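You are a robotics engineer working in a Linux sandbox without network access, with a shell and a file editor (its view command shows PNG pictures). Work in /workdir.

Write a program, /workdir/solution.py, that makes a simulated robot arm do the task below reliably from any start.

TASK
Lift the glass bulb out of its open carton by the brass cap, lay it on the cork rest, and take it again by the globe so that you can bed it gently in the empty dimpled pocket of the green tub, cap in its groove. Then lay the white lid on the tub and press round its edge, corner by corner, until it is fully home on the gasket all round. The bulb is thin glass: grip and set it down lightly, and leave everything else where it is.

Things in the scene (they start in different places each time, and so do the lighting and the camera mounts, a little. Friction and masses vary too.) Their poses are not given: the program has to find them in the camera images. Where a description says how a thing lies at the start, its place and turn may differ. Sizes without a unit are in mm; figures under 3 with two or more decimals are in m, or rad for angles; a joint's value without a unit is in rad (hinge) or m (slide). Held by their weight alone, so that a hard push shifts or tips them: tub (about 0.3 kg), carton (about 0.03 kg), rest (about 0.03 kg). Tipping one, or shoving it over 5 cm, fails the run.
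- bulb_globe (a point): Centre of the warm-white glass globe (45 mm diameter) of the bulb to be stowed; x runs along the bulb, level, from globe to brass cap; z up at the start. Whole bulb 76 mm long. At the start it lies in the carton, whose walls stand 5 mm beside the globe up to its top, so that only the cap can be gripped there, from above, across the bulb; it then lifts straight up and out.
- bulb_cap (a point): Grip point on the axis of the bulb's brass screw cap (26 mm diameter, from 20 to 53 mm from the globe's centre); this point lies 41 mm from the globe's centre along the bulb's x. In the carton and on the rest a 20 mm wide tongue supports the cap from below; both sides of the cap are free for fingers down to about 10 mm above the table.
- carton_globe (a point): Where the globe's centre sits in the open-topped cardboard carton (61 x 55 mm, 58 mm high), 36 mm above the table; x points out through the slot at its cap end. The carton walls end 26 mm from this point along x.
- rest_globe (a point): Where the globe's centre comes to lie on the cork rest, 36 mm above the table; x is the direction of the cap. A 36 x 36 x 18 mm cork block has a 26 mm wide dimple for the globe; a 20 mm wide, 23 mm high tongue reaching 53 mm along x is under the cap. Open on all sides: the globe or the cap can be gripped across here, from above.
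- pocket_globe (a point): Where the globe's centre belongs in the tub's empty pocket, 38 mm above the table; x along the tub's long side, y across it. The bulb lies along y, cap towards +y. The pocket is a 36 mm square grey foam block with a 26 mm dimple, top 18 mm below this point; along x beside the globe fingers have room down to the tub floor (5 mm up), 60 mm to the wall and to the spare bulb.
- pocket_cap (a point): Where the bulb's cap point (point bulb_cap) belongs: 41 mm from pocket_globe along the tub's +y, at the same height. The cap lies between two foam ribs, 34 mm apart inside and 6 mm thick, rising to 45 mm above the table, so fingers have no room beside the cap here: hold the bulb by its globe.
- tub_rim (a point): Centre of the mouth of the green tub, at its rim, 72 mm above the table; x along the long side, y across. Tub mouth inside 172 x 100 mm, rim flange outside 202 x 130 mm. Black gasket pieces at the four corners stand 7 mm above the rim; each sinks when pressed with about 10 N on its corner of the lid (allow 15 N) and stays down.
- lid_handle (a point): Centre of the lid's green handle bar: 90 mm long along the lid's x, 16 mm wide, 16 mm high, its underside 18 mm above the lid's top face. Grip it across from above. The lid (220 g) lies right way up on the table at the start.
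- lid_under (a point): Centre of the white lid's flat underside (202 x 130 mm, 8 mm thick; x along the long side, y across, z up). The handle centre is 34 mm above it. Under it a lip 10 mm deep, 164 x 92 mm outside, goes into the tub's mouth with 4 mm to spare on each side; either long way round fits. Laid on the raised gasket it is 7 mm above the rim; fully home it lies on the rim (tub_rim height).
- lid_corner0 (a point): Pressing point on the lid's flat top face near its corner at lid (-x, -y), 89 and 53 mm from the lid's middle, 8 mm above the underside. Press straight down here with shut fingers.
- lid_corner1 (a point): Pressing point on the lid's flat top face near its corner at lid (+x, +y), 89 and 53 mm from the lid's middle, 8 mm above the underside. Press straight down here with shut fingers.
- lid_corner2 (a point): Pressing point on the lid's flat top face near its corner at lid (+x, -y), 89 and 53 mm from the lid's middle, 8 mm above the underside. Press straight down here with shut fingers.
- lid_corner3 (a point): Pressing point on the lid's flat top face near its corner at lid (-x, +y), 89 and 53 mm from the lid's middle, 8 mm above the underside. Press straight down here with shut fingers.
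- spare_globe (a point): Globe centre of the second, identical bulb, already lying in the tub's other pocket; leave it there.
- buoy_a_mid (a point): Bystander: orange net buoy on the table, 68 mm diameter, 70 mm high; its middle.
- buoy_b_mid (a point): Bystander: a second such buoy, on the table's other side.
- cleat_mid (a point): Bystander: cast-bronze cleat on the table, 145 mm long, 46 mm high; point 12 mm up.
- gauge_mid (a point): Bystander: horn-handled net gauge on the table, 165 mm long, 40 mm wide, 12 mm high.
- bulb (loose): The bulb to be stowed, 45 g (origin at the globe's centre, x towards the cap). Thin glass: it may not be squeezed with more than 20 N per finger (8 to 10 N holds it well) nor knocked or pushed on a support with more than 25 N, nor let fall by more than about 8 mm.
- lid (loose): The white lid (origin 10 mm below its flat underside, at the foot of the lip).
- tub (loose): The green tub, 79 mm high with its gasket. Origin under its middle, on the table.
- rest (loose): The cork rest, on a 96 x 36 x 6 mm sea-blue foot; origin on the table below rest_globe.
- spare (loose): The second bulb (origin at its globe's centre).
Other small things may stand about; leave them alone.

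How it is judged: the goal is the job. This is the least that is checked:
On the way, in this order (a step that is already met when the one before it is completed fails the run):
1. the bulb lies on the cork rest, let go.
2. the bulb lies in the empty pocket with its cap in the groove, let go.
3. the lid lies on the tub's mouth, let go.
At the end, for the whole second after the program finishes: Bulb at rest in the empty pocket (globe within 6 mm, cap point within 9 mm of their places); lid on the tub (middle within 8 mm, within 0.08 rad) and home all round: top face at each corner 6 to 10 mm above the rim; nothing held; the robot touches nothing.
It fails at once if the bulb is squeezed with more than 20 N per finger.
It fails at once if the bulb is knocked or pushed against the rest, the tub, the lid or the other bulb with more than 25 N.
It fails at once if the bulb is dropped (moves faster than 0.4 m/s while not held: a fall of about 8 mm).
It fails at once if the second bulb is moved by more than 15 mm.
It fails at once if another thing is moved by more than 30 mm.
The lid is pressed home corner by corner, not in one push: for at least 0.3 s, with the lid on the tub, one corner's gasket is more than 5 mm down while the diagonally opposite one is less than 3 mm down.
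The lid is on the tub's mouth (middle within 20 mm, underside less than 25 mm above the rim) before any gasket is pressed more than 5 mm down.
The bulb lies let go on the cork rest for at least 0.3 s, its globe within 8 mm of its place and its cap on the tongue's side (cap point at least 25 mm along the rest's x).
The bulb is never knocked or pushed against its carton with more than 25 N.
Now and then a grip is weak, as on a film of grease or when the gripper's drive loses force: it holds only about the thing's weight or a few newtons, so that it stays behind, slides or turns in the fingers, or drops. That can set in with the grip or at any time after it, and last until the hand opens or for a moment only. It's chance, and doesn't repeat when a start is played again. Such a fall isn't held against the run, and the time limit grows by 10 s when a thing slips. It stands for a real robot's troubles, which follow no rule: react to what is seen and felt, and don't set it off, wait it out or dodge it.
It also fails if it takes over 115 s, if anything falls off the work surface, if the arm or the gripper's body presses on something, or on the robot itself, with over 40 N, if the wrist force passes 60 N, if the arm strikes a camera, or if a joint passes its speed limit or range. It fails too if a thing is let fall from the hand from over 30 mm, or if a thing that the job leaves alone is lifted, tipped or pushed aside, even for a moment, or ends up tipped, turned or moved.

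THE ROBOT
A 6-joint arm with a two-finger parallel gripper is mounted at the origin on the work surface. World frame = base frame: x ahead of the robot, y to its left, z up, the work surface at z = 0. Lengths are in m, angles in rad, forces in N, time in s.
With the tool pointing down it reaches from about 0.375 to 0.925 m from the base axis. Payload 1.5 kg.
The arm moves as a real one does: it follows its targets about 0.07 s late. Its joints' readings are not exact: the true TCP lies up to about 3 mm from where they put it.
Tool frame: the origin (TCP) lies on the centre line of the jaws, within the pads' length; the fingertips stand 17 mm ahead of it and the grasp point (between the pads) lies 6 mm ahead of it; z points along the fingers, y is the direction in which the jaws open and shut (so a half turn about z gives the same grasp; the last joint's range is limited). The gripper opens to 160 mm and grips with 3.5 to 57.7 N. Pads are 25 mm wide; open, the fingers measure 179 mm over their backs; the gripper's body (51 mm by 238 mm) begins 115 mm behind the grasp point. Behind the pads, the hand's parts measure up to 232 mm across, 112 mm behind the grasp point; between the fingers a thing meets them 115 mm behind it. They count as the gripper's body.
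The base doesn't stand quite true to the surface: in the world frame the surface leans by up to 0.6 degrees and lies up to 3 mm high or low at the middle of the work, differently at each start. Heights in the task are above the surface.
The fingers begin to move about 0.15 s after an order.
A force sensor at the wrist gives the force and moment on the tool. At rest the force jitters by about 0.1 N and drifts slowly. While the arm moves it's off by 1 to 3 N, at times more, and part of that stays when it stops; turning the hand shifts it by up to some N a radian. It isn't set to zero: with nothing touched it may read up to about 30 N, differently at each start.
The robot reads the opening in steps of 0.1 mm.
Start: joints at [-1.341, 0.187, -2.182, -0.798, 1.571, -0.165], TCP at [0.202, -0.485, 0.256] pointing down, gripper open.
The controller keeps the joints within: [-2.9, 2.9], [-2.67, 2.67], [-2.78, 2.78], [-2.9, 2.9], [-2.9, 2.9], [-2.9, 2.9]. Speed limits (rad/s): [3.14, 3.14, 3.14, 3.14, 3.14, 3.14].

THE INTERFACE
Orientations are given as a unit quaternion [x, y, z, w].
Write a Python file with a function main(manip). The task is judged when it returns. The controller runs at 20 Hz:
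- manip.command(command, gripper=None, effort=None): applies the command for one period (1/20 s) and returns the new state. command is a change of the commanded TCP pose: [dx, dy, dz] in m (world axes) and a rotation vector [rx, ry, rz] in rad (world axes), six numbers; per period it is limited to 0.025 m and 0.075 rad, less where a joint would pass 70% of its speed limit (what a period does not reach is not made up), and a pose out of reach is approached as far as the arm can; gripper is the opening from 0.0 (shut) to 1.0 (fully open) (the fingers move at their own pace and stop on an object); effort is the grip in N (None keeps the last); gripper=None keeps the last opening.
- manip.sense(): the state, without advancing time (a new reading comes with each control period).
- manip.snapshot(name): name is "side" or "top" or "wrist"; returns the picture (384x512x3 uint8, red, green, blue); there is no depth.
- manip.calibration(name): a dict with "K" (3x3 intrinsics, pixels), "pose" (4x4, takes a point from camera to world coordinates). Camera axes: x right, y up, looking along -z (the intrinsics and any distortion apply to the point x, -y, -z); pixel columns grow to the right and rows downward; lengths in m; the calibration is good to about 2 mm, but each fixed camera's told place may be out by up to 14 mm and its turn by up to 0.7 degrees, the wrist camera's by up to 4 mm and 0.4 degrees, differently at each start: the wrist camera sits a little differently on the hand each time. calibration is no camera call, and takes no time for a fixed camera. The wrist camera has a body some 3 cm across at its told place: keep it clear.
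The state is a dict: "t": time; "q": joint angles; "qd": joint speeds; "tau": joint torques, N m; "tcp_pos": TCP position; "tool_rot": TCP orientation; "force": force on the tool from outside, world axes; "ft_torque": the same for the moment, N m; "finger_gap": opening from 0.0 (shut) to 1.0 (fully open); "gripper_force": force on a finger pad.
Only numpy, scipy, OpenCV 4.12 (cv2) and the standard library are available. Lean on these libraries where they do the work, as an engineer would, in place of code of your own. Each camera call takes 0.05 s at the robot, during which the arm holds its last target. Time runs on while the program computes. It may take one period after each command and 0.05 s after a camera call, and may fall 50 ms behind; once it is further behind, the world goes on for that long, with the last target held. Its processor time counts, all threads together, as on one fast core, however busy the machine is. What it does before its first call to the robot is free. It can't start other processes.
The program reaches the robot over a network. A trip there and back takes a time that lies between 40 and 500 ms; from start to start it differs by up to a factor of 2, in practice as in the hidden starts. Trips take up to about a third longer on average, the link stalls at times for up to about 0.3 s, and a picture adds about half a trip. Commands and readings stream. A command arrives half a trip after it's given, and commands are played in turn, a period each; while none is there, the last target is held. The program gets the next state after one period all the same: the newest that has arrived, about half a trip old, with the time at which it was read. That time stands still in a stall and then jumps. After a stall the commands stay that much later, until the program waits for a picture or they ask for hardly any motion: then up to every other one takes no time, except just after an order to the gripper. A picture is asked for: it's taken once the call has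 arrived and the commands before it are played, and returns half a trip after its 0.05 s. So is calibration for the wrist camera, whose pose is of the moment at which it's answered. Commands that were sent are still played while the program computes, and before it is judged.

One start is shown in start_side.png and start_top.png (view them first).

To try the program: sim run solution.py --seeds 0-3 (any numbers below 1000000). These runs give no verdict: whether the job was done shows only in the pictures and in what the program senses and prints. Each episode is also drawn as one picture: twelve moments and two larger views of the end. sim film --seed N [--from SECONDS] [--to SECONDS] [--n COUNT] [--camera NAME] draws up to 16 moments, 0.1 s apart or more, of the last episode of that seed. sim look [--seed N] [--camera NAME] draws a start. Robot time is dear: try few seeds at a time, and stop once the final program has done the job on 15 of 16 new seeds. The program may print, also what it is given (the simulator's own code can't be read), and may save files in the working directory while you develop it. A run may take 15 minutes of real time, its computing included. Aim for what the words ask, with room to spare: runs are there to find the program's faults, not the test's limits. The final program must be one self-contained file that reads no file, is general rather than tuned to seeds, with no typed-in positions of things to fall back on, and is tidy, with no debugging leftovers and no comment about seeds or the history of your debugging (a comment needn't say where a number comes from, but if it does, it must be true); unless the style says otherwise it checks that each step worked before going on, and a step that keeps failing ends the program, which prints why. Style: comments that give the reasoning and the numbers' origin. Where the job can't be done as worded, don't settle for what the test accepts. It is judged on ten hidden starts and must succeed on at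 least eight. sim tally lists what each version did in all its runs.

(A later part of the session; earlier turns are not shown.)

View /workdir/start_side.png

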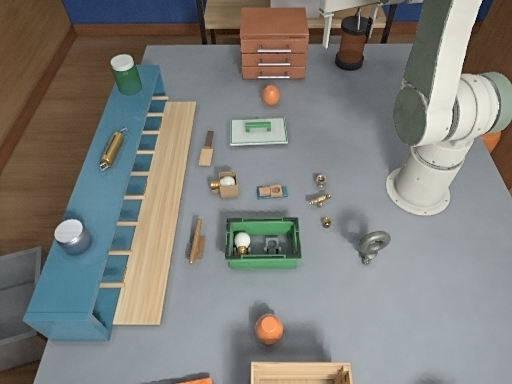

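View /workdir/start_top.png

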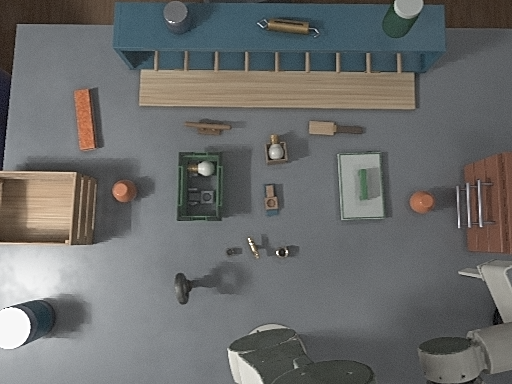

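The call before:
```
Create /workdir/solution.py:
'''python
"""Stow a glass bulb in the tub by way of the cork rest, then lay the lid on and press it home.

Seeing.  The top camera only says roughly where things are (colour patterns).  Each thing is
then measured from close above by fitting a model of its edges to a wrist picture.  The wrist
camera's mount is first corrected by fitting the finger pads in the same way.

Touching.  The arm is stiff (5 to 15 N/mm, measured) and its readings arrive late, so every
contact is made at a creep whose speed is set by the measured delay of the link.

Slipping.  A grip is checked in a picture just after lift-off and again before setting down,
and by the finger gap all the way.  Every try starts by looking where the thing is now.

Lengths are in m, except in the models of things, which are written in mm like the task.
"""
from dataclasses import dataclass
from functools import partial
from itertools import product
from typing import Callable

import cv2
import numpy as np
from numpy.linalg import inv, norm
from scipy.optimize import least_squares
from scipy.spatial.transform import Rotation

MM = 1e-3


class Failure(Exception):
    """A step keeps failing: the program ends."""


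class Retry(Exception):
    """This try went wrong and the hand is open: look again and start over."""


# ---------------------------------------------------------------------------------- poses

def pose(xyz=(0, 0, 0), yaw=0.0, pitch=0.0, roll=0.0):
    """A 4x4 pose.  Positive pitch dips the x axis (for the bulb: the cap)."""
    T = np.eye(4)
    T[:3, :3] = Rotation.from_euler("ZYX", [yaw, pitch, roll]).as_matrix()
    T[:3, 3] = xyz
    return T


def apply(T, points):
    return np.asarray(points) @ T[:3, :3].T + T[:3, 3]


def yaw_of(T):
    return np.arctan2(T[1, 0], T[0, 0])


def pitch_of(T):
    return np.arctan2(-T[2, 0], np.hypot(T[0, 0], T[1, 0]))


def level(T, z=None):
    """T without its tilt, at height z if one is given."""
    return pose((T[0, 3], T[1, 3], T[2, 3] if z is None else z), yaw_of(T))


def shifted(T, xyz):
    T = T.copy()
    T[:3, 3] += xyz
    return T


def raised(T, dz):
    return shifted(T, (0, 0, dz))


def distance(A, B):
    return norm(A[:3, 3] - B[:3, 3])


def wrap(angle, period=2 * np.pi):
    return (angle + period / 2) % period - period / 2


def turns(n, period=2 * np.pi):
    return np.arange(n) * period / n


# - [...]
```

```bash
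cd /workdir; cat > off.py <<'E'
import pickle,sys,time,types
from solution import *
import solution
cv2.setNumThreads(1)
np.set_printoptions(precision=1,suppress=True,linewidth=170)
def load(n):
    log,pics=pickle.load(open(f'd/r{n}.pkl','rb'))
    a=Arm.__new__(Arm);c=pics[0];a.state=c[2];a.K=c[1]['K'];a.mount=inv(tool_pose(c[2]))@c[1]['pose'];a.mount_support=0
    p=[p for p in pics if p[0]=='wrist'][0];a.state=p[2];a.correct_mount(p[1])
    j=Job.__new__(Job);j.arm=a
    j.tub = Thing("tub", tub_cues, tub_edges, 0.145, RIM, pose(), TUB_SOLIDS)
    j.lid = Thing("lid", lid_cues, lid_edges, 0.145, LID_THICKNESS, pose((0, 0, 10 * MM)), LID_SOLIDS)
    j.rest = Thing("rest", rest_cues, rest_edges, 0.08, 18 * MM, pose())
    j.bulb = Thing("bulb", bulb_cues, bulb_edges, 0.068, 0.0, pose((0, 0, 36 * MM)))
    def V(i):
        a.state=pics[i][2];v=a.wrist_view(pics[i][1]);v.image=pics[i][1];return v
    return j,V,pics
def fmt(T,q=0): return f"{T[:3,3]*1e3} yaw {yaw_of(T):.3f} pitch {pitch_of(T):.3f} q {q:.2f}"
def draw(v,model,T,pad=15,size=400):
    e=model(apply(inv(T),v.eye));uv=v.project(apply(T,e[:,:3]))
    _,m,_,_,st=v.find_edges(model,T,2)
    c=(uv.min(0)+uv.max(0))/2;k=size/((uv.max(0)-uv.min(0)).max()+2*pad)
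    im=v.image[...,::-1].copy();im[...,0][v.free==0]=200
    M=np.array([[k,0,size/2-k*c[0]],[0,k,size/2-k*c[1]]]);im=cv2.warpAffine(im,M,(size,size),flags=cv2.INTER_CUBIC)
    for p in uv: cv2.circle(im,tuple(np.int32(M@np.r_[p,1])),2,(0,0,255),-1)
    for q in m[st>FAINT_EDGE]: cv2.circle(im,tuple(np.int32(M@np.r_[q,1])),1,(0,255,0),-1)
    return im
def sheet(ims,n=4):
    ims=list(ims)
    while len(ims)%n: ims.append(ims[0]*0)
    cv2.imwrite('m.png',np.vstack([np.hstack(ims[i:i+n]) for i in range(0,len(ims),n)]))
E
cat > t7.py <<'E'
from off import *
j,V,pics=load(0);print(j.arm.mount_support,j.arm.mount[:3,3]*1e3);ims=[]
for i,th,g in((4,j.rest,pose((.497,-.004,0),-.08)),(5,j.bulb,pose((.637,.057,.036),.3)),(8,j.bulb,pose((.497,-.004,.036),-.08)),(10,j.tub,pose((.433,-.207,0),-.17)),(11,j.tub,pose((.433,-.207,0),-.17)),(11,j.bulb,pose((.405,-.217,.037),1.4)),(12,j.lid,pose((.511,.283,.01),-.1)),(15,j.lid,pose((.433,-.21,.078),-.17)),(16,j.lid,pose((.433,-.21,.071),-.17))):
    v=V(i);t=time.time();T,q=locate(v,th,g,4e-3,.02 if th is j.lid else .005);print(i,th.name,fmt(T,q),T[:2,2]*1e3,round(time.time()-t,2));ims.append(draw(v,th.edges,T))
    if th in(j.bulb,j.lid) if 0 else th.name in('bulb','lid'):
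        j.tub.pose=pose((.433,-.207,0),-.17);t=time.time();print('    loose',fmt(*j.relocate(v,th,g,.06)),round(time.time()-t,2))
for i,th,g,h in((6,j.bulb,CAP,pose((-.043,0,0))),(7,j.bulb,CAP,pose((-.043,0,0))),(9,j.bulb,GLOBE,pose((0,0,.002))),(10,j.bulb,GLOBE,pose((0,0,.002))),(13,j.lid,HANDLE,pose((0,0,-.034))),(14,j.lid,HANDLE,pose((0,0,-.034)))):
    v=V(i);t=time.time();T,s=j.check_grip(v,th,g,h);print(i,fmt(T),s,round(time.time()-t,2))
    T,q=v.fit(th.edges,j.arm.hand@h,(.003,.001,.003,.001,.1,.04));print('    ',fmt(inv(j.arm.hand)@T,q));ims.append(draw(v,th.edges,T))
sheet(ims)
E
python3 t7.py
```

View /workdir/m.png

```text
New file created successfully at /workdir/solution.py
```

```text
0.9167307734628336 [  70.8   21.4 -183. ]
4 rest [497.2  -3.5  -1.1] yaw -0.079 pitch -0.000 q 0.94 [-0.1 -1.1] 0.15
5 bulb [637.   56.6  38. ] yaw 0.319 pitch 0.002 q 0.71 [1.8 0.6] 0.19
    loose [636.6  56.6  37.4] yaw 0.319 pitch 0.020 q 0.72 1.05
8 bulb [497.3  -3.8  36.2] yaw -0.090 pitch 0.002 q 0.85 [ 2.2 -0.2] 0.17
    loose [497.3  -3.8  36.4] yaw -0.088 pitch 0.023 q 0.87 1.09
10 tub [ 433.  -207.2   -1.4] yaw -0.171 pitch 0.001 q 0.80 [0.8 0.3] 0.14
11 tub [ 433.4 -206.9   -1.3] yaw -0.171 pitch -0.004 q 0.94 [-4.3 -2.7] 0.14
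11 bulb [ 405.1 -216.9   35.3] yaw 1.398 pitch 0.007 q 0.85 [1.2 6.7] 0.16
    loose [ 405.1 -216.9   35.8] yaw 1.402 pitch 0.065 q 0.90 0.78
12 lid [511.4 283.2  10.1] yaw -0.114 pitch 0.003 q 0.95 [ 2.7 -5.1] 0.13
    loose [511.4 283.2  10.1] yaw 3.028 pitch -0.003 q 0.95 0.83
15 lid [ 433.  -214.9   78. ] yaw -0.156 pitch 0.004 q 0.88 [ 8.2 25.7] 0.11
    loose [ 433.  -214.9   78.1] yaw 2.986 pitch 0.003 q 0.88 0.98
16 lid [ 433.6 -211.    70.5] yaw -0.209 pitch -0.008 q 0.95 [-4.5 15. ] 0.15
    loose [ 433.7 -211.    70.5] yaw 2.932 pitch 0.011 q 0.95 0.96
6 [-43.   0.   0.] yaw 0.000 pitch -0.000 q 0.00 False 0.92
     [-44.6   0.9  -1.5] yaw -0.032 pitch 0.006 q 0.48
7 [-43.   0.   0.] yaw 0.000 pitch -0.000 q 0.00 False 0.92
     [-43.8   0.3  -0.6] yaw -0.002 pitch -0.021 q 0.55
9 [0. 0. 2.] yaw 0.000 pitch -0.000 q 0.00 False 0.97
     [ 1.9 -0.4  5.3] yaw -0.002 pitch -0.054 q 0.67
10 [0. 0. 2.] yaw 0.000 pitch -0.000 q 0.00 False 0.94
     [-0.2 -0.1  1.4] yaw 0.017 pitch 0.037 q 0.73
13 [ -0.9   0.2 -35.4] yaw -0.005 pitch 0.003 q 0.00 False 0.15
     [ -0.9   0.2 -35.4] yaw -0.005 pitch 0.003 q 0.93
14 [ -1.    0.2 -35.2] yaw -0.005 pitch 0.000 q 0.00 False 0.15
     [ -0.9   0.2 -35.3] yaw -0.005 pitch 0.000 q 0.92
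```

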